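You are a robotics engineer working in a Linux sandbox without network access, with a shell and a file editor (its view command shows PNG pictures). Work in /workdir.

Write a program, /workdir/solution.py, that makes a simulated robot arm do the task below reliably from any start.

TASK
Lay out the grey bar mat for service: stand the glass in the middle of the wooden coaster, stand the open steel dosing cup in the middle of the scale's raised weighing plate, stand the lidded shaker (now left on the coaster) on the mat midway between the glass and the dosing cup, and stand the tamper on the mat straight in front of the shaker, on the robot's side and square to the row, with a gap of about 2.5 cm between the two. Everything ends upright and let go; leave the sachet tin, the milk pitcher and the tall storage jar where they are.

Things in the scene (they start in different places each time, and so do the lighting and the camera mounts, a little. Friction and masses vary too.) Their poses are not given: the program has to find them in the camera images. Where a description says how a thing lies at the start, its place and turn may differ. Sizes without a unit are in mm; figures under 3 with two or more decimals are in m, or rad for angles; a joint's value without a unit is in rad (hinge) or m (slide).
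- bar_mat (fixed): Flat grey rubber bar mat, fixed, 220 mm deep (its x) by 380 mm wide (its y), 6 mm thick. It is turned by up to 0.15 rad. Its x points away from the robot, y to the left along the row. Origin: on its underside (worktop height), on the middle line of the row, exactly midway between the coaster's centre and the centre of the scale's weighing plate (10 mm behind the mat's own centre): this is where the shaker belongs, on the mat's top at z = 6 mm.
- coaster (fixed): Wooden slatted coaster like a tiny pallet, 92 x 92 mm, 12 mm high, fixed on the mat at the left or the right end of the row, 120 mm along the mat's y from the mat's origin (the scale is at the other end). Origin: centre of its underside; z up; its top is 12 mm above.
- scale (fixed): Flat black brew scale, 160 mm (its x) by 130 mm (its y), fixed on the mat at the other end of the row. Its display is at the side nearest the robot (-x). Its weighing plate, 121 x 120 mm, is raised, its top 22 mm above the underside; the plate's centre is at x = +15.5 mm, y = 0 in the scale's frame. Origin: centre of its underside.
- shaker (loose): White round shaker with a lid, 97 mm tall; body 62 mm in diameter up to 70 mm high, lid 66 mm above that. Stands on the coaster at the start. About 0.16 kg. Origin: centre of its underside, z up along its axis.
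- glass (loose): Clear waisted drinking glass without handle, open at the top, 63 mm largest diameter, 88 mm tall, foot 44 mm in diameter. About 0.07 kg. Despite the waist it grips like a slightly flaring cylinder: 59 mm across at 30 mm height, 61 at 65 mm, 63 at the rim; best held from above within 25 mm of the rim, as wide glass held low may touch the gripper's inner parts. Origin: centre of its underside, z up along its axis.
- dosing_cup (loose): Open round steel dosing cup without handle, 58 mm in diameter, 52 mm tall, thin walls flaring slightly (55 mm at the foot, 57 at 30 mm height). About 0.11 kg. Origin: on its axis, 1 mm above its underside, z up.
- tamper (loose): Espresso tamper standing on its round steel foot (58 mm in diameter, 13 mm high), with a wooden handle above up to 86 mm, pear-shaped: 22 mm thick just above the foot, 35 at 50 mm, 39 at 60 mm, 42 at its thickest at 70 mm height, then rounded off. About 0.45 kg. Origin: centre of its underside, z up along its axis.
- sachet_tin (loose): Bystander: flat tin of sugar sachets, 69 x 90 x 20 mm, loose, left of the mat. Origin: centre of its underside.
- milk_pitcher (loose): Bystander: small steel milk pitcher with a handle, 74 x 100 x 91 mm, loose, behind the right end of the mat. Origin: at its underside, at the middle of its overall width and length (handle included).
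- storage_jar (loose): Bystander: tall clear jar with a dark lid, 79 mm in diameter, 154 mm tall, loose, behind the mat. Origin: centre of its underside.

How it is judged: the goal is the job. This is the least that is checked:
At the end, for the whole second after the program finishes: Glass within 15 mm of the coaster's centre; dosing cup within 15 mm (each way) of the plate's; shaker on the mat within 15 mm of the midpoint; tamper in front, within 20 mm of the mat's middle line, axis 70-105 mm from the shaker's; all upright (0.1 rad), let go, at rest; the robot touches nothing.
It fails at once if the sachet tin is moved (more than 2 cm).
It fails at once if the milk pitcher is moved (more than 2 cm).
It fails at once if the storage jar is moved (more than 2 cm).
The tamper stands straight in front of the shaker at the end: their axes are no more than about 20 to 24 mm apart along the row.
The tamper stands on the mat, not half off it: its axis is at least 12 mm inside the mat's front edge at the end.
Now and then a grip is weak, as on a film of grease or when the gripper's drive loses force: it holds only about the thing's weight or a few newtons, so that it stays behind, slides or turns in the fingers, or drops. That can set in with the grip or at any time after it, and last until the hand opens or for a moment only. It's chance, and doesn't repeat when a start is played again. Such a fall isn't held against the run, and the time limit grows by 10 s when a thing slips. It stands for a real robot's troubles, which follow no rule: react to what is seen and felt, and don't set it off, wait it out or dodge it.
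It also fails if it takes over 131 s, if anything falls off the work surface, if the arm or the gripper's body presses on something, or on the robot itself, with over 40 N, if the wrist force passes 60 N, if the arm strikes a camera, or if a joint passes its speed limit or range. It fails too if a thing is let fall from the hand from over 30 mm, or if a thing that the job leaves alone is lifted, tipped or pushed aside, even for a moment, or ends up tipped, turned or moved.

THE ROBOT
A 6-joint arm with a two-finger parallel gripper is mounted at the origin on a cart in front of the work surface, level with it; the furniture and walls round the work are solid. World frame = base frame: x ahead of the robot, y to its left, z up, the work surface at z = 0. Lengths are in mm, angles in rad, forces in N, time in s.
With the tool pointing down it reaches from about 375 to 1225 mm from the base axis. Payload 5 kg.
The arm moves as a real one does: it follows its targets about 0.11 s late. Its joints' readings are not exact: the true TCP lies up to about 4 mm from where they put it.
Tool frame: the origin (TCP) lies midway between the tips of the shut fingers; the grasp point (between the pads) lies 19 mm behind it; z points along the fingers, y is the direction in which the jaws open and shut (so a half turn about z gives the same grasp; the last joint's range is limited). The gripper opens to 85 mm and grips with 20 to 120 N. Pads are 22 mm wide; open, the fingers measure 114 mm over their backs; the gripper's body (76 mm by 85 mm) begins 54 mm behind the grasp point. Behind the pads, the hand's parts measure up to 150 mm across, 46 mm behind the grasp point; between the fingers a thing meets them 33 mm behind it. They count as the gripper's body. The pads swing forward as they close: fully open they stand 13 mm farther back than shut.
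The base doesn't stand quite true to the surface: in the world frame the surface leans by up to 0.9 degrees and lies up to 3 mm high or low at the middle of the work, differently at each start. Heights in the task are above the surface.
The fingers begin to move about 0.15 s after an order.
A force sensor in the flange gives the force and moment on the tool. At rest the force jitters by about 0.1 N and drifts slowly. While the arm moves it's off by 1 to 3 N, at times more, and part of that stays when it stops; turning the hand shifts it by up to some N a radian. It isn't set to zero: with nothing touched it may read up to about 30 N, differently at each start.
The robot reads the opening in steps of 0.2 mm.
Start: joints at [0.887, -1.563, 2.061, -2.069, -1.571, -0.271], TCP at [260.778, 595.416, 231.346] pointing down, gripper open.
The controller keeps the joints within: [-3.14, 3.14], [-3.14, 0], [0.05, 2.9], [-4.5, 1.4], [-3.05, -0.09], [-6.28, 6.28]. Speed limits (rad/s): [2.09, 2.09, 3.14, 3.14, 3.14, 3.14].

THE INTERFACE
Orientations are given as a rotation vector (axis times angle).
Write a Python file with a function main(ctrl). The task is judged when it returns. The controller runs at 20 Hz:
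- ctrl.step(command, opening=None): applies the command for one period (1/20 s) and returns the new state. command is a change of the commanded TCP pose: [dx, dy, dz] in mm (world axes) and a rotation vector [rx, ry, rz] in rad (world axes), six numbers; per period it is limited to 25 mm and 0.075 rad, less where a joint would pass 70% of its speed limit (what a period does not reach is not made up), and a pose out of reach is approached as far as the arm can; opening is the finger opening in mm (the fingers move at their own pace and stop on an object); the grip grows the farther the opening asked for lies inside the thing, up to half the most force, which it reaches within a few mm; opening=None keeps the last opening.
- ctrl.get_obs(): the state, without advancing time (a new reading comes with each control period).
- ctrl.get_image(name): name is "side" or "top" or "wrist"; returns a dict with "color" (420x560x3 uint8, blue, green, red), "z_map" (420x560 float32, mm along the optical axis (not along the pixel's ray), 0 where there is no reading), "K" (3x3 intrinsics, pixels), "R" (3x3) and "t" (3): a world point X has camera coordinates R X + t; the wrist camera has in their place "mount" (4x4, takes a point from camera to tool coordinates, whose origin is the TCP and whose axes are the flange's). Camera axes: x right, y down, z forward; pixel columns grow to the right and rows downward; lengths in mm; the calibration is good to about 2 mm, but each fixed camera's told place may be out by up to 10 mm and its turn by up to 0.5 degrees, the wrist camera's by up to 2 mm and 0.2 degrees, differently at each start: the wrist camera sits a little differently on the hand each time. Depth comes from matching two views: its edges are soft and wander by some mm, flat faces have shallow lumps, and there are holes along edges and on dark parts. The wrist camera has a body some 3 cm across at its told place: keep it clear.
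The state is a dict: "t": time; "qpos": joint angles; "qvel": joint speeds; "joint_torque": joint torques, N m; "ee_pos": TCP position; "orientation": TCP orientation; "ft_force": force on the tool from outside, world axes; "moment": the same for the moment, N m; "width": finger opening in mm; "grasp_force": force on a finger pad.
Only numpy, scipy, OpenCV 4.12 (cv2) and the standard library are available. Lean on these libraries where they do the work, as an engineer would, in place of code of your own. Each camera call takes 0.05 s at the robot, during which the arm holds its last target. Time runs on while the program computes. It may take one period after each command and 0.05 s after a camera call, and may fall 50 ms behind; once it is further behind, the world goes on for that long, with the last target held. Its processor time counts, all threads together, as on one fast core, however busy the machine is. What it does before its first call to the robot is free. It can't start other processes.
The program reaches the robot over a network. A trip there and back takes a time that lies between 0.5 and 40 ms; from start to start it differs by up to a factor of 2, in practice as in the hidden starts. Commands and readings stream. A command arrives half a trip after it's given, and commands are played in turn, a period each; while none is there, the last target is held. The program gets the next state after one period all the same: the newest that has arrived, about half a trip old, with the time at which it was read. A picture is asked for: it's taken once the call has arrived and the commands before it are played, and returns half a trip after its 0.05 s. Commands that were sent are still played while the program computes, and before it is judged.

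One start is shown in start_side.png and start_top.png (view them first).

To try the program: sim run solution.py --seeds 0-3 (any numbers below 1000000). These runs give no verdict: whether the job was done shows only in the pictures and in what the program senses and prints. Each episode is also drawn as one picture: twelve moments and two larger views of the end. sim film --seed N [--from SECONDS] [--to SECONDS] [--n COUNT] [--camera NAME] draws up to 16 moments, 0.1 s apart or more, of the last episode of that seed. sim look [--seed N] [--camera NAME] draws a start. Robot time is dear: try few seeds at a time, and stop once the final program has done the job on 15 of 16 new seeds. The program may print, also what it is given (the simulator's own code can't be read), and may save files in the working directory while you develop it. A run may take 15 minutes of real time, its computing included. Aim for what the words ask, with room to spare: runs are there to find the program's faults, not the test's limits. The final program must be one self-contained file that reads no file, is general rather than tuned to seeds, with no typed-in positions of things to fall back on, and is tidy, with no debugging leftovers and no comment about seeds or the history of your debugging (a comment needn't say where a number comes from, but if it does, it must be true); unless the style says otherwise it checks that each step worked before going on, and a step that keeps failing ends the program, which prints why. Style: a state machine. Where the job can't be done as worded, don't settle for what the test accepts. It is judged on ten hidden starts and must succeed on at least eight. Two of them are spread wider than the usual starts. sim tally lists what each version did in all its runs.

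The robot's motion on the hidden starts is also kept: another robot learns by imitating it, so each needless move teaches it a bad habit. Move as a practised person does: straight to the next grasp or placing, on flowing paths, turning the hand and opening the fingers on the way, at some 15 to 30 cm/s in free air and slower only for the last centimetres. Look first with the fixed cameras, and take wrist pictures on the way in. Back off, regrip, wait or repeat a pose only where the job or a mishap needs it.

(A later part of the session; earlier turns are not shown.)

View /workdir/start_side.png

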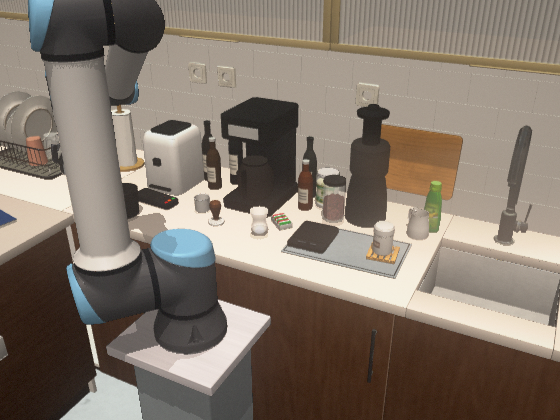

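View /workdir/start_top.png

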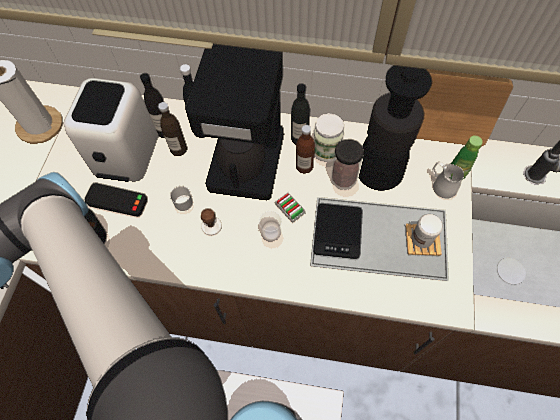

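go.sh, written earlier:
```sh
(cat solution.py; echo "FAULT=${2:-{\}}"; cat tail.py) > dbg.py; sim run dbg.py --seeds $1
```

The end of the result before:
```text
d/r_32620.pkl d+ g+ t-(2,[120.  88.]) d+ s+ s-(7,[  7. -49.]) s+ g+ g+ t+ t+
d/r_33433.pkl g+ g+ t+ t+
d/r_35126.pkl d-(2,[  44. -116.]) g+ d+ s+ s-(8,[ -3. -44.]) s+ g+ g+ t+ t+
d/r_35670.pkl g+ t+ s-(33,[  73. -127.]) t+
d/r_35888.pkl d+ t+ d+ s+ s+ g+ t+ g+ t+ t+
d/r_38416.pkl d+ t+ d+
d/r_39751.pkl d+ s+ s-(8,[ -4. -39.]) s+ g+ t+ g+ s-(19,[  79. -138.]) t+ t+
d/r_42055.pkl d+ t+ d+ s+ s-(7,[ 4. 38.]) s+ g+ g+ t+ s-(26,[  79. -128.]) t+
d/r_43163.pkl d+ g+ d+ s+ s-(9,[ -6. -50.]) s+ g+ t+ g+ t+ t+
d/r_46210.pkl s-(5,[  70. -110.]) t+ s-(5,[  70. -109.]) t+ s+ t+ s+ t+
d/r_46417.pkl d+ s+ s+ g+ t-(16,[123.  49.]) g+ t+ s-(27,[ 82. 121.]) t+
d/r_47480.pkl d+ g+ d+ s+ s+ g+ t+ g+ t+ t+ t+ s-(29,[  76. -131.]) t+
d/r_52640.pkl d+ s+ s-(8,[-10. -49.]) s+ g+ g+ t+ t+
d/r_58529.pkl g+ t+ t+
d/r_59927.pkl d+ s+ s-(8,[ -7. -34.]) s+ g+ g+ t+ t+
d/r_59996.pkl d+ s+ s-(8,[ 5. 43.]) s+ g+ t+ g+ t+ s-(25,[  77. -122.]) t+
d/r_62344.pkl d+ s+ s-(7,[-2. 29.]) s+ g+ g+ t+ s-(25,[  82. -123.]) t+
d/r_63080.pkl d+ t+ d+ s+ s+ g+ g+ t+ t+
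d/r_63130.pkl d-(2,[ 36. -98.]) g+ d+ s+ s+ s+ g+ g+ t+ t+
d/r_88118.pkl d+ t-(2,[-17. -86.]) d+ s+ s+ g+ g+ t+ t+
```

```bash
cd /workdir; F='held\|seen, \|touch at\|drawn'; sh go.sh 13 "{3:('drop',44)}" | grep -v "$F"; sh go.sh 19 "{1:('drop',34),4:('drop',30)}" | grep -v "$F"
```

```text
seed 13: ran (25.56 s, 0.39 s of it while the program computed)
  peaks (forces smoothed over 0.04 s; joint_speed as a share of its limit): {'wrist_N': 19.28, 'joint_speed': 0.55}
  printed:
      0.0 s     choose dosing cup [623.51 384.6   14.     3.14   0.  ] room 31
      3.1 s     grip 56.4 64 N route top 84 end [ 557.83 -116.32   47.86    3.14    0.  ]
      6.4 s     choose shaker [ 526.73 -347.79   77.04    3.14    0.  ] room 70
      7.1 s  the dosing cup stands 0.4 mm from its place
      8.8 s     grip 62.2 65 N route top 116 end [ 545.71 -234.38   67.34    3.14    0.  ]
     10.9 s     choose glass [465.73 271.21  50.09   3.14   0.  ] room 16
     11.7 s  the shaker stands 1.5 mm from its place
     14.4 s     grip 60.2 63 N route top 165 end [ 528.17 -353.32   67.63    3.14    0.  ]
    INJECT ('drop', 44) [ 467. -117.  148.]
     16.7 s  the grip on the glass is failing
     17.0 s  the glass has slipped out of the hand
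    stopped: the glass cannot be found
    rec 59996
1 run
seed 19: ran (22.7 s, 0.55 s of it while the program computed)
  peaks (forces smoothed over 0.04 s; joint_speed as a share of its limit): {'wrist_N': 22.91, 'joint_speed': 0.55}
  printed:
      0.0 s     choose dosing cup [452.47 440.51  14.     3.14   0.  ] room 28
      2.8 s     grip 56.4 63 N route top 133 end [ 502.25 -232.5    42.59    3.14    0.  ]
    INJECT ('drop', 34) [412. 195. 131.]
      4.5 s  the grip on the dosing cup is failing
      4.8 s  the dosing cup has slipped out of the hand
      6.2 s     found dosing cup [410. 123.   9.] [ 0. -0.  1.]
      6.2 s     choose dosing cup [410.2  123.    23.05   3.93   0.  ] room 17
      7.9 s     grip 56.2 61 N route top 80 end [ 502.89 -235.34   44.7     3.14    0.  ]
     10.5 s     choose shaker [522.93   8.4   76.17   3.14   0.  ] room 65
     11.2 s  the dosing cup stands 0.1 mm from its place
     12.9 s     grip 62.4 64 N route top 114 end [ 511.42 -115.45   64.72    3.14    0.  ]
     14.7 s     choose glass [533.58 386.84  48.66   3.14   0.  ] room 49
     15.4 s  the shaker stands 0.7 mm from its place
     18.1 s     grip 59.9 65 N route top 103 end [519.86   3.59  65.89   3.14   0.  ]
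    INJECT ('drop', 30) [529. 189.  98.]
     19.5 s  the grip on the glass is failing
     19.8 s  the glass has slipped out of the hand
     21.3 s     found glass [469. 165.  31.] [-0.95 -0.3   0.02]
    stopped: the glass has fallen over
    rec 46210
1 run
```

```bash
cd /workdir; cp solution.py v2dbg.py; sed -i '/# DBG$/d' solution.py; awk 'length>104{print FILENAME":"NR": "length}' solution.py; wc -l solution.py; cat solution.py | sed -n '1,60p;235,470p'
```

```bash
cd /workdir; sed -n '470,1200p' solution.py | head -c 29500
```

```text
1109 solution.py
"""Lay out the bar mat: cup on the scale, shaker mid-row, glass on the coaster, tamper in front.

The top camera gives the layout and the obstacles; wrist pictures taken on the way refine each
grasp and placing and watch the thing in the hand. A state machine (class Job) runs the work.
Units are mm, rad, N and s. A hand pose is (x, y, z, yaw, pitch): the TCP, the heading of the
tool's x axis (the camera's side), and the lean about the axis along which the jaws close.
"""
from enum import Enum, auto

import cv2
import numpy as np
from scipy import ndimage, optimize, signal
from scipy.spatial.transform import Rotation

cv2.setNumThreads(1)

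PERIOD = 0.05
UP = np.array([0.0, 0.0, 1.0])
MIN_REACH = 375.0
MAX_OPENING = 85.0

# The mat and what is fixed on it, in the mat's frame; heights are above the worktop.
MAT_FRONT, MAT_BACK, MAT_HALF_WIDTH = -120.0, 100.0, 190.0
MAT_TOP, COASTER_TOP, PLATE_TOP = 6.0, 18.0, 28.0
MAT_LINE_INSET = 7.0                    # a dark line runs round the mat just inside its edge
ROW_END = 120.0
PLATE_X, COASTER_X = 7.75, -7.75        # the plate lies 15.5 behind the scale's own centre
COASTER_HALF = 46.0
SCALE_FRONT, SCALE_BACK, SCALE_HALF_WIDTH = PLATE_X - 95.5, PLATE_X + 64.5, 65.0
TAMPER_AHEAD = 31.0 + 25.0 + 29.0       # shaker's radius, the gap, tamper's radius

CRUISE_SPEED, CREEP_SPEED, TURN_SPEED, ACCELERATION = 270.0, 11.0, 1.3, 900.0
ROUTE_MARGIN, HAND_MARGIN = 22.0, 14.0
SQUEEZE = 8.0                           # how far inside a thing the fingers are told to close
HOVER = 2.0                             # height from which a thing is crept down on its place
TOUCH_FORCE, BUMP_FORCE, FIRM_GRIP = 4.0, 14.0, 35.0
SLIDE_LIMIT, TILT_LIMIT = 6.0, 0.15
PLACE_TOLERANCE = 8.0
UPRIGHT_ENOUGH = 0.9                    # cosine of the most lean at which a thing is gripped
VOXEL = 8.0
HEADINGS = np.pi + np.arange(-8, 9) * np.pi / 12
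OVERHEAD = 420.0                        # what is seen above this height hangs on the wall
VIEW_HEIGHT = 190.0
MAX_TRIES = 8


class Stuck(Exception):
    """The job cannot go on; the message says why."""


def smoothstep(u):
    u = np.clip(u, 0.0, 1.0)
    return u * u * (3 - 2 * u)


def unit(v):
    return v / max(np.linalg.norm(v), 1e-9)


def turn2(angle):
        square = np.ones((3, 3), np.uint8)
        nearest = cv2.erode(np.where(self.depth > 0, self.depth, np.float32(1e4)), square)
        sound = ((cv2.dilate(self.depth, square) - nearest < 45)
                 & (self.depth - cv2.erode(nearest, square, iterations=3) < 150))
        v, u = np.nonzero(self.depth[::stride, ::stride])
        v, u = v * stride, u * stride
        z = self.depth[v, u]
        rays = np.c_[(u - self.K[0, 2]) / self.K[0, 0], (v - self.K[1, 2]) / self.K[1, 1],
                     np.ones(len(u))]
        self.points = (rays * z[:, None] - self.t) @ self.R
        self.sound = sound[v, u]            # not one of the stray points along a depth edge

    def sample(self, points):
        """Log brightness at an (m, n, 3) array of world points, and which of them are in sight."""
        camera = points @ self.R.T + self.t
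        pixel = camera @ self.K.T
        u, v = (np.float32(pixel[..., i] / pixel[..., 2]) for i in (0, 1))
        grey = cv2.remap(cv2.cvtColor(self.color, cv2.COLOR_BGR2GRAY), u, v, cv2.INTER_LINEAR)
        depth = cv2.remap(self.depth, u, v, cv2.INTER_NEAREST)
        return np.log(grey + 10.0), abs(depth - camera[..., 2]) < 16


class WristView(View):
    """A wrist picture, taken with the tool at a pose (4x4), without the points on the hand."""

    def __init__(self, image, tool, opening, motion):
        self.motion = motion                # how far the hand went while it was taken
        camera = np.linalg.inv(tool @ image["mount"])
        super().__init__(image, camera[:3, :3], camera[:3, 3], stride=2)
        in_tool = (self.points - tool[:3, 3]) @ tool[:3, :3]
        x, y, z = in_tool.T
        is_hand = (z < -50) | (z < 3) & (abs(x) < 15) & (abs(abs(y) - opening / 2 - 17) < 20)
        self.points, self.in_tool = self.points[~is_hand], in_tool[~is_hand]
        self.sound = self.sound[~is_hand]


def fit_plane(points, heights, plane):
    """Trimmed fit of height = a x + b y + c, starting from the given plane."""
    design = np.c_[points[:, :2], np.ones(len(points))]
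    for band in (14, 6, 3, 2):
        keep = abs(design @ plane - heights) < band
        if keep.sum() < 150:
            break
        plane = np.linalg.lstsq(design[keep], heights[keep], rcond=None)[0]
    return plane


class Scene:
    """What is known of the worktop, the mat, the things and the obstacles."""

    def __init__(self):
        self.things = make_things()
        self.cup, self.shaker, self.glass, self.tamper = self.things
        self.plane = np.zeros(3)
        self.mat_xy, self.mat_yaw, self.scale_side = None, 0.0, 0
        self.mat_variance = np.full(2, 100.0)   # of its position, along its own x and y
        self.shift = np.zeros(3)                # correction of the top camera's positions
        self.front_edge = None                  # x at which the worktop begins
        self.field, self.field_corner = None, None  # distance from whatever is left alone

    def worktop(self, points):
        return points[..., :2] @ self.plane[:2] + self.plane[2]

    def on_mat(self, points):
        return (points[..., :2] - self.mat_xy) @ turn2(self.mat_yaw)

    def level(self, points):
        """Height above the worktop of whatever a thing would stand on at these places."""
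        x, y = np.moveaxis(self.on_mat(points), -1, 0)
        y = y * self.scale_side
        scale = (x > SCALE_FRONT) & (x < SCALE_BACK) & (abs(y - ROW_END) < SCALE_HALF_WIDTH)
        coaster = (abs(x - COASTER_X) < COASTER_HALF) & (abs(y + ROW_END) < COASTER_HALF)
        mat = (x > MAT_FRONT) & (x < MAT_BACK) & (abs(y) < MAT_HALF_WIDTH)
        return np.select([scale, coaster, mat], [PLATE_TOP, COASTER_TOP, MAT_TOP], 0.0)

    def ground(self, points):
        """The points at which a thing would stand at these places."""
        height = self.worktop(points) + self.level(points)
        return np.concatenate([points[..., :2], height[..., None]], axis=-1)

    def goal(self, thing):
        end = ROW_END * self.scale_side
        spot = {self.cup: (PLATE_X, end), self.shaker: (0, 0), self.glass: (COASTER_X, -end),
                self.tamper: (-TAMPER_AHEAD, 0)}[thing]
        return self.ground(self.mat_xy + turn2(self.mat_yaw) @ spot)

    def off_goal(self, thing):
        return np.linalg.norm((thing.base - self.goal(thing))[:2])

    def goal_is_free(self, thing):
        goal = self.goal(thing)
        return all(np.linalg.norm((other.base - goal)[:2]) > thing.radius + other.radius + 8
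                   for other in self.others(thing))

    def others(self, thing):
        return [t for t in self.things if t is not thing and t.base is not None]

    def gap(self, spheres, without=None):
        """Free space between spheres (..., 4) and the nearest obstacle."""
        centres = spheres[..., :3]
        surveyed = centres - self.shift - self.worktop(centres)[..., None] * UP
        nearest = ndimage.map_coordinates(
            self.field, np.moveaxis((surveyed - self.field_corner) / VOXEL, -1, 0),
            order=1, mode="nearest")
        for other in self.others(without):
            nearest = np.minimum(nearest, other.distance(centres, other.base, other.axis, True))
        return nearest - spheres[..., 3]

    # The first look, with the top camera.

    def survey(self, view, hand):
        points = view.points
        within_reach = np.hypot(points[:, 0], points[:, 1]) < 1000
        ahead = within_reach & (points[:, 0] > 0.9 * MIN_REACH)
        flat = thin(points[ahead & (abs(points[:, 2]) < 30)], 6000)
        self.plane = fit_plane(flat, flat[:, 2], np.array([0, 0, np.median(flat[:, 2])]))
        points = np.c_[points[:, :2], points[:, 2] - self.worktop(points)]
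        facing = (points[:, 0] > 0.7 * MIN_REACH) & (abs(points[:, 1]) < points[:, 0])
        self.front_edge = np.percentile(points[facing & (abs(points[:, 2]) < 8), 0], 1)
        under_arm = np.clip(points[:, :2] @ hand[:2] / (hand[:2] @ hand[:2]), 0, 1)[:, None] * hand[:2]
        is_arm = (np.linalg.norm(points[:, :2] - under_arm, axis=1) < 250) & (points[:, 2] > 150)
        keep = ahead & ~is_arm & (points[:, 2] > 12) & (points[:, 2] < 700)
        points, is_fixture = points[keep], view.sound[keep]
        self._find_mat(view, points)
        self.plane = np.zeros(3)    # the camera's own height is less sure than the nominal one
        self._find_things(points)
        for thing in self.others(None):
            is_fixture &= ~self._smear_of(thing, points, -view.R.T @ view.t)
        self._map_fixtures(points[is_fixture], hand)

    def _map_fixtures(self, points, hand):
        """Tabulate the distance from the fixtures over the space in which the hand works."""
        work = np.array([hand[:2], self.mat_xy - (0, MAT_HALF_WIDTH)]
                        + [thing.base[:2] for thing in self.others(None)])
        self.field_corner = np.r_[work.min(0) - (0, 200), 0]
        size = np.int32((np.r_[work.max(0) + 200, 660] - self.field_corner) / VOXEL)
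        cells = np.int32(np.rint((points - self.field_corner) / VOXEL))
        taken = np.zeros(size, bool)
        taken[tuple(cells[((cells >= 0) & (cells < size)).all(1)].T)] = True
        standing = taken[..., int(OVERHEAD / VOXEL)::-1]    # what stands is solid down to the worktop
        standing[:] = np.logical_or.accumulate(standing, axis=2)
        self.field = ndimage.distance_transform_edt(~taken, VOXEL)

    @staticmethod
    def _smear_of(thing, points, camera):
        """Which points belong to the thing, or trail off its edges away from the camera."""
        reach = np.linalg.norm(points[:, :2] - thing.base[:2], axis=1)
        mine = reach < thing.radius + 10
        near = np.flatnonzero((reach < 110) & (points[:, 2] < thing.base[2] + thing.height))
        rays = points[near] - camera
        for height in np.linspace(0.4, 1, 4) * thing.height + thing.base[2]:
            crossing = camera + rays * ((height - camera[2]) / rays[:, 2:])
            mine[near] |= np.linalg.norm(crossing[:, :2] - thing.base[:2], axis=1) < thing.radius + 6
        return mine

    def _find_mat(self, view, points):
        """Find the scale as a dark, low slab, then the mat's outline round it."""
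        low = thin(points[abs(points[:, 2] - PLATE_TOP) < 10], 30000)
        brightness = view.sample((low + self.worktop(low)[:, None] * UP)[:, None])[0][:, 0]
        dark = low[brightness < np.log(np.percentile(view.color, 90) * 0.35 + 10)]
        corner = dark[:, :2].min(0) - 100
        cells = np.int32((dark[:, :2] - corner) / 5)
        grid = np.zeros(cells.max(0) + 20)
        grid[tuple(cells.T)] = 1
        slab = 2 * ndimage.uniform_filter(grid, (32, 26)) - ndimage.uniform_filter(grid, (40, 34))
        scale = corner + 5.0 * np.array(np.unravel_index(slab.argmax(), slab.shape))
        middle = (SCALE_FRONT + SCALE_BACK) / 2
        matches = []
        for side in (-1, 1):
            for yaw in np.arange(-0.3, 0.31, 0.06):
                origin = scale - turn2(yaw) @ (middle, side * ROW_END)
                xy, yaw, support = self._match_outline(view, origin, yaw, 20)
                matches.append((support.sum(), side, xy, yaw))
        score, side, xy, yaw = max(matches, key=lambda match: match[0])
        if score < 25:
            raise Stuck("the mat is not to be seen in the top picture")
        self.scale_side = side
        self.mat_xy, self.mat_yaw, _ = self._match_outline(view, xy, yaw, 8)

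    def _match_outline(self, view, xy, yaw, reach):
        """Fit the mat's edges near a pose; returns the pose and its support along x and y."""
        xs = np.arange(MAT_FRONT + 11, MAT_BACK - 10, 4)
        ys = np.arange(15 - MAT_HALF_WIDTH, MAT_HALF_WIDTH - 10, 10)
        edge = np.array([(MAT_FRONT, y, -1, 0) for y in ys] + [(MAT_BACK, y, 1, 0) for y in ys]
                        + [(x, side * MAT_HALF_WIDTH, 0, side) for side in (-1, 1) for x in xs])
        spot, normal = edge[:, :2], edge[:, 2:]
        span = reach + 8
        offsets = np.arange(-span - 12, span + 13)
        strips = xy + (spot[:, None] + offsets[:, None] * normal[:, None]) @ turn2(yaw).T
        light, seen = view.sample(np.dstack([strips, self.worktop(strips) + MAT_TOP]))

        def at(array, offset):
            return array[:, 12 + offset:12 + offset + 2 * span + 1]

        inset = int(MAT_LINE_INSET)
        step = np.clip((at(light, 2) - at(light, -2)) / 0.3, 0, 1)
        line = np.clip((np.minimum(at(light, 4 - inset), at(light, -4 - inset))
                        - at(light, -inset)) / 0.5, 0, 1)
        response = line * (0.6 + 0.4 * step) * (at(seen, 2) & at(seen, -3))
        camera = -view.R.T @ view.t
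        response *= np.linalg.norm(strips[:, span] - camera[:2], axis=1)[:, None] < camera[2]
        response = ndimage.gaussian_filter1d(response, 1.0, axis=1)
        turns, moves = np.linspace(-0.03, 0.03, 13), np.arange(-reach, reach + 0.1, 0.5)
        lever = spot[:, 0] * normal[:, 1] - spot[:, 1] * normal[:, 0]
        index = span + turns[:, None, None] * lever + moves[:, None] * normal.sum(1)
        support = response[np.arange(len(edge)), np.rint(index).astype(int)] @ abs(normal)
        best = (support.max(1).sum(1) - 20 * abs(turns)).argmax()
        score = support[best].max(0)
        return xy + turn2(yaw) @ moves[support[best].argmax(0)], yaw + turns[best], score

    def _find_things(self, points):
        """Match each thing's shape, standing free, against the points beside and on the mat."""
        cell, floor = 5.0, 30.0
        points = points[(points[:, 2] > floor) & (points[:, 2] < floor + 22 * cell)]
        corner = np.r_[points[:, :2].min(0) - 50, floor]
        cells = np.int32((points - corner) / cell)
        counts = np.zeros((*(cells[:, :2].max(0) + 10), 22), np.float32)
        np.add.at(counts, tuple(cells.T), 1)
        places = corner[:2] + (np.moveaxis(np.indices(counts.shape[:2]), 0, -1) + 0.5) * cell
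        x, y = np.moveaxis(self.on_mat(places), -1, 0)
        on_coaster = np.hypot(x - COASTER_X, y + ROW_END * self.scale_side) < COASTER_HALF
        behind_mat = (x > MAT_BACK) & (y < MAT_HALF_WIDTH + 40)     # where the bystanders are
        free = (self.level(places) == 0) & ~behind_mat
        lattice = np.moveaxis(np.mgrid[-9:10, -9:10, 0.5:22], 0, -1) * cell + (0, 0, floor)
        for thing in (self.shaker, self.glass, self.tamper, self.cup):
            level, allowed = (COASTER_TOP, on_coaster) if thing is self.shaker else (0.0, free)
            kernel = np.clip(1.5 - thing.distance(lattice, UP * level) / 5, -3, 1)
            kernel *= np.hypot(lattice[..., 0], lattice[..., 1]) < 48
            score = signal.fftconvolve(counts, np.float32(kernel), "same", axes=(0, 1)).sum(2)
            score = np.where(allowed, score, 0)
            best = np.unravel_index(score.argmax(), score.shape)
            if score[best] > 40:
                near = points[np.linalg.norm(points[:, :2] - places[best], axis=1) < 45]
                thing.base = thing.best_of(near, np.r_[places[best], level] + disc(6, 1.0))
                free &= np.linalg.norm(places - places[best], axis=2) > 55
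            else:
```

```text
            else:
                thing.in_doubt = True

    # Closer looks, with the wrist camera.

    def refine(self, view):
        """Update the worktop's plane and the mat's pose from a wrist picture."""
        points = thin(view.points, 4000)
        self.plane = fit_plane(points, points[:, 2] - self.level(points), self.plane)
        reach = int(np.clip(5 * np.sqrt(self.mat_variance.max()), 10, 20))
        xy, yaw, support = self._match_outline(view, self.mat_xy, self.mat_yaw, reach)
        # An edge that moves across the picture is blurred, and counts for less.
        axes = turn2(self.mat_yaw)
        noise = 20 / np.maximum(support, 1) + (0.3 * view.motion[:2] @ axes) ** 2
        gain = (support > 3) * self.mat_variance / (self.mat_variance + noise)
        self.mat_xy = self.mat_xy + axes @ (gain * ((xy - self.mat_xy) @ axes))
        self.mat_variance = (1 - gain) * self.mat_variance + 0.2
        if support[0] > 16:
            self.mat_yaw = (self.mat_yaw + yaw) / 2

    def measure(self, view, thing, reach=20):
        """Find a thing near where it is believed to be; True if it is there."""
        first = not self.shift.any()
        base, axis = thing.fit_standing(view.points, self.ground(thing.base),
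                                        32 if first else reach), UP
        if base is None:
            points = self._loose_points(view, thing)
            points = points[thing.distance(points, thing.base, thing.axis) < 12]
            if first or len(points) < 150:
                return False
            base, axis, share = thing.fit_free(points, thing.base, thing.axis)
            if share < 0.8 or axis[2] < UPRIGHT_ENOUGH or not thing.top_is_seen(points, base, axis):
                return False
        if first:
            self.shift = (base - thing.base) * (1, 1, 0)
            self.mat_xy = self.mat_xy + self.shift[:2] * (self.mat_variance >= 100)
            self.mat_variance = np.minimum(self.mat_variance, 16)
            for other in self.others(thing):
                other.base = self.ground(other.base + self.shift)
        self._note(thing, base, axis)
        return True

    def find(self, view, thing):
        """Look for a thing anywhere in a picture, in any attitude; True if it is found."""
        points = self._loose_points(view, thing)
        if len(points) < 100:
            return False
        cells = np.int32((points[:, :2] - points[:, :2].min(0)) / 6)
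        counts = np.zeros(cells.max(0) + 1)
        np.add.at(counts, tuple(cells.T), 1)
        labels = ndimage.label(counts > 1, np.ones((3, 3)))[0][tuple(cells.T)]
        sizes = np.bincount(labels)[1:]
        for label in np.argsort(-sizes)[:3]:
            if sizes[label] > 100:
                cluster = points[labels == label + 1]
                base, axis, share = thing.fit_anyhow(cluster)
                lying = axis[2] < UPRIGHT_ENOUGH
                if share > 0.75 and (lying or thing.top_is_seen(cluster, base, axis)):
                    self._note(thing, base, axis)
                    return True
        return False

    def _loose_points(self, view, thing):
        """The points in the mapped space that belong to no fixture and to no other thing."""
        points = view.points[view.sound]
        cells = (points - self.field_corner)[:, :2] / VOXEL
        mapped = ((cells > 10) & (cells < np.array(self.field.shape[:2]) - 10)).all(1)
        height = points[:, 2] - self.ground(points)[:, 2]
        points = points[mapped & (height > 10) & (height < 130)]
        return points[self.gap(np.pad(points, ((0, 0), (0, 1))), thing) > 12]

    def _note(self, thing, base, axis):
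        thing.base, thing.axis, thing.in_doubt = base, axis, False
        thing.placed = axis[2] > 0.995 and self.off_goal(thing) < PLACE_TOLERANCE


# ----------------------------------------------------------------------------------- motion

def place_spheres(spheres, poses):
    """Tool-frame spheres at each of the poses, as an array (pose, sphere, 4)."""
    centres = spheres[:, :3] @ hand_rotation(poses).as_matrix().transpose(0, 2, 1)
    radii = np.broadcast_to(spheres[:, 3], centres.shape[:2])
    return np.dstack([centres + poses[:, None, :3], radii])


def arch(start, end, rise, fall, heights, bow, step):
    """Poses along a path that rises straight, crosses on rounded corners and comes down straight.

    heights are those at the start, middle and end of the crossing; bow is its sideways offset at
    even intervals. Also returns which of the poses lie between the two straight legs.
    """
    chord = (end - start)[:2]
    track = np.linspace(start[:2], end[:2], len(bow)) + bow[:, None] * unit(chord[::-1] * (-1, 1))
    along_track = arc_length(track)
    length = along_track[-1]
    a, via, b = np.c_[(0, length / 2, length), heights]
    a_out, b_in = (p + unit(via - p) * min(80, np.linalg.norm(via - p)) for p in (a, b))
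    profile = np.vstack([(0, start[2]), rounded(np.r_[0, start[2] + rise], a, a_out),
                         rounded(a_out, via, b_in), rounded(b_in, b, np.r_[length, end[2] + fall]),
                         (length, end[2])])
    along = arc_length(profile)
    s = np.linspace(0, along[-1], int(along[-1] / step) + 4)
    across, z = resample(s, along, profile).T
    u = np.clip((s - rise) / max(along[-1] - rise - fall, 1e-6), 0, 1)
    angles = start[3:] + (u + smoothstep(u))[:, None] / 2 * (end - start)[3:]
    return np.c_[resample(across, along_track, track), z, angles], (u > 0) & (u < 1)


def plan_route(scene, start, end, rise, fall, spheres, load=None):
    """The shortest arch from start to end that keeps the tool-frame spheres clear of obstacles.

    A load is kept low and over the worktop, so it goes round things rather than over them.
    """
    length = np.linalg.norm((end - start)[:2])
    rounding = min(25.0, length / 2)
    low = np.array([start[2] + rise + rounding * (rise > 0), 0, end[2] + fall + rounding])
    low[1] = (low[0] + low[2]) / 2
    profiles = {tuple(np.maximum(low, (low.min() + extra) * np.array(part)))
                for extra in (0, 20, 45, 70, 95, 130) for part in ((1, 1, 0), (0, 1, 1), (1, 1, 1))}
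    u = np.linspace(0, 1, 160)
    shapes = [u * (1 - u)] + ([u ** 4 * (1 - u), u * (1 - u) ** 4] if load and length > 250 else [])
    bows = [0 * u] + [side * size * shape / shape.max() for size in (30, 60, 90, 125, 160)
                      for side in (-1, 1) for shape in shapes if size < length / 2.5]
    options = []
    for bow in bows:
        detour = arc_length(np.c_[u * length, bow])[-1] + 0.1 * abs(bow).max()
        options += [(detour + (1.2 if load else 0.6) * (heights - low).sum(), heights, bow)
                    for heights in profiles]
    best_cost, best = np.inf, None
    for cost, heights, bow in sorted(options, key=lambda option: option[0]):
        if cost >= best_cost:
            break
        poses, crossing = arch(start, end, rise, fall, heights, bow, step=20)
        poses = poses[crossing]
        if len(poses):
            to_ends = np.minimum(*(np.linalg.norm((poses - p)[:, :2], axis=1) for p in (start, end)))
            wanted = np.minimum(ROUTE_MARGIN, 8 + 0.3 * to_ends)
            lacking = [wanted - scene.gap(place_spheres(spheres, poses), load).min(1),
                       MIN_REACH - np.hypot(poses[:, 0], poses[:, 1])]
            if load:
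                lacking.append(min(scene.front_edge + 50, start[0], end[0]) - poses[:, 0])
            cost += 1.5 * (np.maximum(lacking, 0) ** 2).sum()
        if cost < best_cost:
            best_cost, best = cost, (heights, bow)
    return arch(start, end, rise, fall, *best, step=3)[0]


def pace(poses, end_speed=40.0):
    """One pose per period along a path, within the limits of speed, turning and acceleration."""
    steps = np.diff(poses, axis=0)
    moved = np.linalg.norm(steps[:, :3], axis=1)
    ds = np.maximum(np.maximum(moved, np.linalg.norm(steps[:, 3:], axis=1)
                               * CRUISE_SPEED / TURN_SPEED), 1e-6)
    s = np.r_[0, np.cumsum(ds)]
    bend = np.linalg.norm(np.diff(steps[:, :3] / ds[:, None], axis=0), axis=1) / ds[1:]
    bend = ndimage.uniform_filter1d(np.r_[0, bend, 0], 5)
    limit = np.minimum(CRUISE_SPEED, np.sqrt(1.3 * ACCELERATION / np.maximum(bend, 1e-6)))
    limit = np.minimum(limit, end_speed + 6 * (s[-1] - s))
    limit[0] = 0
    speed = np.sqrt((limit ** 2 + 2 * ACCELERATION * abs(s[:, None] - s)).min(1))
    t = np.r_[0, np.cumsum(2 * ds / (speed[1:] + speed[:-1]))]
    ticks = np.linspace(0, t[-1], int(np.ceil(t[-1] / PERIOD)) + 1)[1:]
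    return resample(ticks, t, poses)


class Arm:
    """The robot: follows paced paths, takes pictures on the way and feels for contact."""

    def __init__(self, ctrl):
        self.ctrl = ctrl
        self.obs = ctrl.get_obs()
        self.pose = self.measured_pose(np.pi)       # the pose last commanded
        self.path = np.empty((0, 5))                # the poses still to come, one per period
        self.forces = [np.asarray(self.obs["ft_force"])] * 8

    def measured_pose(self, near_yaw):
        x, y, z = Rotation.from_rotvec(self.obs["orientation"]).as_matrix().T
        yaw = near_yaw + (np.arctan2(y[0], -y[1]) - near_yaw + np.pi) % (2 * np.pi) - np.pi
        return np.r_[self.obs["ee_pos"], yaw, np.arctan2(x[2], -z[2])]

    def send(self, pose, opening=None):
        """One period's command towards a pose."""
        move = pose - self.pose
        move /= max(1, np.linalg.norm(move[:3]) / 24, np.linalg.norm(move[3:]) / 0.073)
        turn = hand_rotation(self.pose + move) * hand_rotation(self.pose).inv()
        self.pose = self.pose + move
        self.obs = self.ctrl.step(np.r_[move[:3], turn.as_rotvec()], opening)
        self.forces = self.forces[1:] + [np.asarray(self.obs["ft_force"])]

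    def advance(self, opening=None):
        """One period along the path, or at rest once it has run out."""
        self.send(self.path[0] if len(self.path) else self.pose, opening)
        self.path = self.path[1:]

    def look(self):
        """A wrist picture; on a path, the period it takes is made up before and after."""
        if len(self.path) > 3:
            self.send(self.path[:2].mean(0))
            self.path = self.path[2:]
        before = self.ctrl.get_obs()
        image = self.ctrl.get_image("wrist")
        self.obs = self.ctrl.get_obs()
        # The picture is taken about one period before the reading that follows it.
        share = 0.8 * (1 - PERIOD / max(self.obs["t"] - before["t"], PERIOD))
        first, last = (Rotation.from_rotvec(o["orientation"]) for o in (before, self.obs))
        tool = np.eye(4)
        tool[:3, :3] = ((last * first.inv()) ** share * first).as_matrix()
        motion = np.subtract(self.obs["ee_pos"], before["ee_pos"])
        tool[:3, 3] = before["ee_pos"] + share * motion
        return WristView(image, tool, self.obs["width"], motion)

    def remaining(self):
        """Horizontal distance to the end of the path."""
        return np.linalg.norm((self.path[-1] - self.pose)[:2]) if len(self.path) else 0.0

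    def retarget(self, pose):
        """Bend the rest of the path smoothly so that it ends at a corrected pose."""
        if not len(self.path):
            self.path = self.pose[None]
        change = pose - self.path[-1]
        crossing = (np.linalg.norm((self.path - self.path[-1])[:, :2], axis=1) > 1).sum()
        periods = max(crossing, 3, int(np.linalg.norm(change[:3]) / 4))
        self.path = np.pad(self.path, ((0, max(0, periods - len(self.path))), (0, 0)), "edge")
        self.path += smoothstep(np.arange(1, len(self.path) + 1) / periods)[:, None] * change

    def push(self):
        """The force on the hand that has newly arisen."""
        return self.forces[-1] - np.median(self.forces[:5], axis=0)

    def tare(self):
        self.forces = [self.forces[-1]] * len(self.forces)

    def stop(self):
        """Give up the path and come to rest without rising any further."""
        self.path = self.path[:0]
        if self.pose[2] > self.obs["ee_pos"][2] + 3:
            self.send(np.r_[self.pose[:2], self.obs["ee_pos"][2] + 3, self.pose[3:]])

    def yield_to_contact(self):
        """Give up the path and take the place the hand has reached as the target."""
        self.path = self.path[:0]
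        self.send(self.measured_pose(self.pose[3]))

    def follow(self, poses, opening=None):
        """Go along a path; False if the hand bumps into something."""
        self.path = pace(poses)
        self.tare()
        while len(self.path):
            self.advance(opening)
            if np.linalg.norm(self.push()) > BUMP_FORCE:
                self.yield_to_contact()
                return False
        return True


# ---------------------------------------------------------------------------- state machine

class State(Enum):
    SURVEY = auto()
    CHOOSE = auto()
    APPROACH = auto()
    GRIP = auto()
    CARRY = auto()
    SET_DOWN = auto()
    RELEASE = auto()
    WITHDRAW = auto()
    LOWER = auto()          # this state and the next two are for mishaps only
    REGRIP = auto()
    SEARCH = auto()
    DONE = auto()


class Job:
    """Each state is a method of the same name that does its step and returns the next state."""

    def __init__(self, ctrl):
        self.ctrl, self.arm, self.scene = ctrl, Arm(ctrl), Scene()
        self.thing = None           # the thing being moved
        self.grasp = None           # the hand pose at which it is gripped
        self.held_base = None       # its base and axis in the tool frame
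        self.held_axis = None
        self.held_width = None      # opening and pad force of the sound grip
        self.held_force = None
        self.spot = None            # where it is lowered when the grip fails
        self.dropped = False
        self.free_width = 0.0       # opening at which the fingers are off the thing last held
        self.just_placed = None     # a thing let go, to be checked as the hand leaves

    def run(self):
        state = State.SURVEY
        while state is not State.DONE:
            state = getattr(self, state.name.lower())()
        self.say("the mat is laid out")

    def say(self, text):
        print(f"{self.arm.obs['t']:5.1f} s  {text}")

    # Hand poses.

    def room(self, thing, poses):
        """Free space round the open hand at each of some poses at a thing, and just above them."""
        raised = np.vstack([poses, poses + (0, 0, 35, 0, 0)])
        gaps = self.scene.gap(place_spheres(hand_spheres(thing.opening), raised), thing)
        return gaps.min(1).reshape(2, -1).min(0)

    def best_pose(self, thing, poses):
        """Of some poses, one with room, little turning and the camera on the robot's side."""
        poses = np.array(poses)
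        room = self.room(thing, poses)
        cost = (np.maximum(HAND_MARGIN - room, 0) * 0.3 + abs(poses[:, 3] - np.pi)
                + 0.5 * abs(poses[:, 3] - self.arm.pose[3]) + 4 * abs(poses[:, 4]))
        return poses[cost.argmin()], room[cost.argmin()]

    @staticmethod
    def grasp_pose(thing, yaw, pitch):
        fingers = hand_rotation([0, 0, 0, yaw, pitch]).apply(UP)
        point = thing.base + thing.grip_height * thing.axis
        return np.r_[point + fingers * pad_depth(thing.grip_width), yaw, pitch]

    def hover_pose(self, spot, yaw):
        """The hand pose that holds the thing upright just above a spot."""
        pitch = np.arctan2(self.held_axis[0], -self.held_axis[2])
        if abs(pitch - self.arm.pose[4]) < 0.05:
            pitch = self.arm.pose[4]
        offset = hand_rotation([0, 0, 0, yaw, pitch]).apply(self.held_base)
        return np.r_[spot + HOVER * UP - offset, yaw, pitch]

    def held_position(self):
        return self.arm.pose[:3] + hand_rotation(self.arm.pose).apply(self.held_base)

    def rise_to_clear(self):
        """How far the hand must rise to get its fingers out from among the things."""
        tcp = self.arm.pose[:3]
        return max([0.0] + [t.base[2] + t.height + 2 - tcp[2] for t in self.scene.others(None)
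                            if np.linalg.norm((t.base - tcp)[:2]) < 70])

    def free_spot(self):
        """A level, clear place close to the carried thing on which to stand it, or None."""
        scene, thing, here = self.scene, self.thing, self.held_position()
        for known in (scene.goal(thing), thing.base):
            if np.linalg.norm((known - here)[:2]) < 40:
                return known
        spots = scene.ground(here + disc(48, 8.0))
        level = np.ptp(scene.level(spots[:, None] + ring(thing.radius + 3, 0, 12)), axis=1) == 0
        body = np.pad(spots + 16 * UP, ((0, 0), (0, 1)))[:, None] + thing.spheres()
        poses = self.hover_pose(np.zeros(3), self.arm.pose[3]) + np.pad(spots, ((0, 0), (0, 2)))
        good = (level & (scene.gap(body, thing).min(1) > 8) & (self.room(thing, poses) > 6)
                & (spots[:, 0] > scene.front_edge + thing.radius + 10)
                & (np.hypot(spots[:, 0], spots[:, 1]) > MIN_REACH))
        return spots[good.argmax()] if good.any() else None

    # Checks.

    def count_try(self):
        self.thing.tries += 1
        if self.thing.tries > MAX_TRIES:
            raise Stuck(f"the {self.thing.name} could not be placed in {MAX_TRIES} tries")

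    def await_open(self):
        """Let the fingers come off the thing last held."""
        for _ in range(20):
            if self.arm.obs["width"] > self.free_width:
                self.free_width = 0.0
                return
            self.arm.advance()
        raise Stuck("the fingers do not open")

    def has_dropped(self):
        obs = self.arm.obs
        self.dropped = obs["width"] < self.held_width - 3 and obs["grasp_force"] < 3
        if self.dropped:
            self.say(f"the {self.thing.name} has slipped out of the hand")
            self.arm.stop()
        return self.dropped

    def watch_held(self, view):
        """Measure how the thing sits in the hand; True if it has slid or turned since last seen."""
        thing, points = self.thing, view.in_tool
        along = (points - self.held_base) @ self.held_axis
        radial = np.linalg.norm(points - self.held_base - along[:, None] * self.held_axis, axis=1)
        near = (radial < thing.radius + 10) & (along > -35) & (along < thing.height + 20)
        near[near] = view.points[near, 2] > self.scene.ground(view.points[near])[:, 2] + 8
        if near.sum() < 150:
            return True
        sunk = np.percentile(along[near], 98) - thing.height
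        base, axis, share = thing.fit_free(points[near & (along > sunk)],
                                           self.held_base + sunk * self.held_axis, self.held_axis)
        if share < 0.6:
            return True
        moved = ((self.held_base - base) @ axis > SLIDE_LIMIT
                 or np.linalg.norm(axis - self.held_axis) > TILT_LIMIT)
        self.held_base, self.held_axis = base, axis
        return moved

    def check_placed(self, view):
        thing, self.just_placed = self.just_placed, None
        self.scene.refine(view)
        if self.scene.measure(view, thing):
            self.say(f"the {thing.name} stands {self.scene.off_goal(thing):.1f} mm from its place")
        else:
            self.say(f"the {thing.name} is not standing where it was let go")
            thing.in_doubt = True

    # States.

    def survey(self):
        image = self.ctrl.get_image("top")
        self.scene.survey(View(image, image["R"], image["t"], stride=1), self.arm.pose)
        return State.CHOOSE

    def choose(self):
        """Take the first thing whose place is free and that the hand has room to grip."""
        for self.thing in self.scene.things:
            if self.thing.in_doubt:
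                return State.SEARCH
        waiting = [thing for thing in self.scene.things if not thing.placed]
        if not waiting:
            return State.WITHDRAW
        options = []
        for thing in filter(self.scene.goal_is_free, waiting):
            poses = [self.grasp_pose(thing, yaw, pitch) for yaw in HEADINGS for pitch in (0, -0.2)]
            options.append((thing, *self.best_pose(thing, poses)))
            if options[-1][2] > HAND_MARGIN / 2:
                break
        if not options:
            raise Stuck("the remaining things stand on one another's places")
        self.thing, self.grasp, room = max(options, key=lambda option: option[2])
        if room < -5:
            raise Stuck(f"there is no room for the hand at the {self.thing.name}")
        self.count_try()
        return State.APPROACH

    def approach(self):
        """Go to the grasp, checking the thing left behind and measuring the next on the way."""
        arm, scene, thing = self.arm, self.scene, self.thing
        rise, fall = self.rise_to_clear(), thing.base[2] + thing.height + 6 - self.grasp[2]
        clear = arm.pose[2] + rise
        route = plan_route(scene, arm.pose, self.grasp, rise, fall, hand_spheres(MAX_OPENING))
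        self.await_open()
        arm.path = pace(route)
        arm.tare()
        look_distances = [100, 40] if scene.shift.any() else [140, 80, 30]
        while len(arm.path):
            risen = arm.obs["ee_pos"][2] > clear - 15 or not self.just_placed
            if self.just_placed and risen:
                self.check_placed(arm.look())
            elif risen and look_distances and arm.remaining() < look_distances[0]:
                view = arm.look()
                scene.refine(view)
                look_distances.pop(0)
                if scene.measure(view, thing):
                    look_distances.clear()
                    self.grasp = self.grasp_pose(thing, *self.grasp[3:])
                    arm.retarget(self.grasp)
                elif not look_distances:
                    self.say(f"the {thing.name} is not where it was expected")
                    arm.stop()
                    return State.SEARCH
            arm.advance(thing.opening if risen else None)
            if np.linalg.norm(arm.push()) > BUMP_FORCE:
                self.say(f"the hand met something on its way to the {thing.name}")
                arm.yield_to_contact()
                return State.SEARCH
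        return State.GRIP

    def grip(self):
        """Close the fingers, planning the carry while they move."""
        arm, scene, thing = self.arm, self.scene, self.thing
        arm.advance(thing.grip_width - SQUEEZE)
        to_tool = hand_rotation(arm.pose).inv()
        self.held_base = to_tool.apply(thing.base - arm.pose[:3])
        self.held_axis = to_tool.apply(thing.axis)
        self.dropped = False
        end, _ = self.best_pose(thing, [self.hover_pose(scene.goal(thing), yaw) for yaw in HEADINGS])
        load = thing.spheres()
        load[:, :3] = self.held_base + to_tool.apply(load[:, :3])
        route = plan_route(scene, arm.pose, end, 20, 14,
                           np.vstack([hand_spheres(thing.grip_width), load]), thing)
        for _ in range(16):
            width = arm.obs["width"]
            arm.advance()
            if abs(arm.obs["width"] - width) < 0.5 and arm.obs["grasp_force"] > FIRM_GRIP:
                break
        self.held_width, self.held_force = arm.obs["width"], arm.obs["grasp_force"]
        if abs(self.held_width - thing.grip_width) > 6.5 or self.held_force < FIRM_GRIP:
            self.say(f"no firm grip on the {thing.name}")
            return State.RELEASE
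        arm.path = pace(route, CREEP_SPEED)
        return State.CARRY

    def carry(self):
        """Bring the thing over its place, watching it and the mat from lift-off to the last leg."""
        arm, scene, thing = self.arm, self.scene, self.thing
        last_look, failing = None, False
        final_looks = [lambda: arm.remaining() < 50, lambda: len(arm.path) < 9]
        while len(arm.path):
            if last_look is None:
                due = arm.obs["ee_pos"][2] > self.grasp[2] + 8
            elif final_looks and final_looks[0]():
                final_looks.pop(0)
                due = True
            else:
                since = np.linalg.norm((arm.pose - last_look)[:2])
                due = since > 35 if failing else since > 170 and arm.remaining() > 130
            if due:
                view, last_look = arm.look(), arm.pose
                scene.refine(view)
                failing |= self.watch_held(view)
                arm.retarget(self.hover_pose(scene.goal(thing), arm.path[-1, 3]))
            arm.advance()
            if last_look is None:
                arm.tare()          # the force changes as the hand takes up the weight
            if self.has_dropped():
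                return State.RELEASE
            if np.linalg.norm(arm.push()) > BUMP_FORCE or len(arm.path) < 5 and arm.push()[2] > 7:
                arm.yield_to_contact()
                self.spot = self.free_spot()
                if self.spot is None:
                    raise Stuck(f"the {thing.name} met something and cannot be put down")
                return State.LOWER
            failing |= arm.obs["grasp_force"] < 0.8 * self.held_force
            self.spot = self.free_spot() if failing else None
            if self.spot is not None:
                self.say(f"the grip on the {thing.name} is failing")
                arm.stop()
                return State.LOWER
        return State.SET_DOWN

    def set_down(self):
        """Creep down until the wrist feels the thing stand; through a weak grip it feels nothing."""
        arm = self.arm
        lowest = arm.pose[2] - HOVER - (6 if arm.obs["grasp_force"] > FIRM_GRIP else 0)
        while arm.push()[2] < TOUCH_FORCE and arm.pose[2] > lowest:
            arm.send(arm.pose - (0, 0, CREEP_SPEED * PERIOD, 0, 0))
        arm.yield_to_contact()
        return State.RELEASE

    def release(self):
        """Start to open the fingers; the next step is planned while they move."""
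        thing = self.thing
        self.arm.advance(thing.opening)
        self.free_width = thing.grip_width + 4
        thing.base, thing.axis = self.scene.ground(self.held_position()), UP
        if self.dropped:
            for other in self.scene.others(thing):
                other.in_doubt |= np.linalg.norm(other.base - thing.base) < 130
        elif self.scene.off_goal(thing) < PLACE_TOLERANCE:
            thing.placed, self.just_placed = True, thing
            return State.CHOOSE
        return State.REGRIP

    def withdraw(self):
        """Lift the hand clear and check the last thing."""
        arm = self.arm
        self.await_open()
        if self.just_placed or self.rise_to_clear() > 0:
            arm.follow(np.linspace(arm.pose, arm.pose + (0, 0, self.rise_to_clear() + 45, 0, 0), 20))
        if self.just_placed:
            self.check_placed(arm.look())
        finished = all(thing.placed and not thing.in_doubt for thing in self.scene.things)
        return State.DONE if finished else State.CHOOSE

    def lower(self):
        """Stand a thing that is sliding in the fingers on the spot, steering by its picture."""
        arm = self.arm
        for _ in range(25):
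            self.watch_held(arm.look())
            way = self.hover_pose(self.spot, arm.pose[3]) - arm.pose
            aside = np.linalg.norm(way[:2])
            if aside < 2 and way[2] > -1.5 and abs(way[4]) < 0.05:
                return State.SET_DOWN
            way[:2] *= min(1, 22 / max(aside, 1))
            way[2] = 0 if aside > 30 else np.clip(0.55 * way[2], -34, 0)
            way[4] = np.clip(way[4], -0.1, 0.1)
            for _ in range(2):
                arm.send(arm.pose + way / 2)
                if self.has_dropped():
                    return State.RELEASE
                if arm.push()[2] > 8:
                    arm.yield_to_contact()
                    return State.RELEASE
        raise Stuck(f"the {self.thing.name} could not be lowered")

    def regrip(self):
        """Take a thing that stands under the open hand anew."""
        arm, scene, thing = self.arm, self.scene, self.thing
        self.await_open()
        view = arm.look()
        if not scene.measure(view, thing, reach=28):
            return State.SEARCH
        for other in scene.others(thing):
            if other.in_doubt:
                scene.measure(view, other)
        self.grasp = self.grasp_pose(thing, *arm.pose[3:])
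        unsure = any(other.in_doubt for other in scene.things)
        if thing.placed or unsure or self.room(thing, self.grasp[None])[0] < 4:
            return State.CHOOSE
        self.count_try()
        above = np.r_[self.grasp[:2], arm.pose[2:]]
        way = np.vstack([rounded(arm.pose, above, (2 * above + self.grasp) / 3)[:-1],
                         np.linspace((2 * above + self.grasp) / 3, self.grasp, 12)])
        return State.GRIP if arm.follow(way) else State.SEARCH

    def search(self):
        """Look down on the worktop from one place after another until the thing is found."""
        arm, scene, thing = self.arm, self.scene, self.thing
        self.count_try()
        self.await_open()
        centre = (arm.pose if thing.base is None else thing.base)[1]
        x = scene.front_edge + 170 if thing.base is None else thing.base[0] + 50
        spheres = hand_spheres(MAX_OPENING)
        for aside in (0, -200, 200, -400):
            poses = np.array([(x - back, centre + aside, VIEW_HEIGHT, np.pi, 0)
                              for back in range(0, 240, 20)])
            good = ((scene.gap(place_spheres(spheres, pos
```

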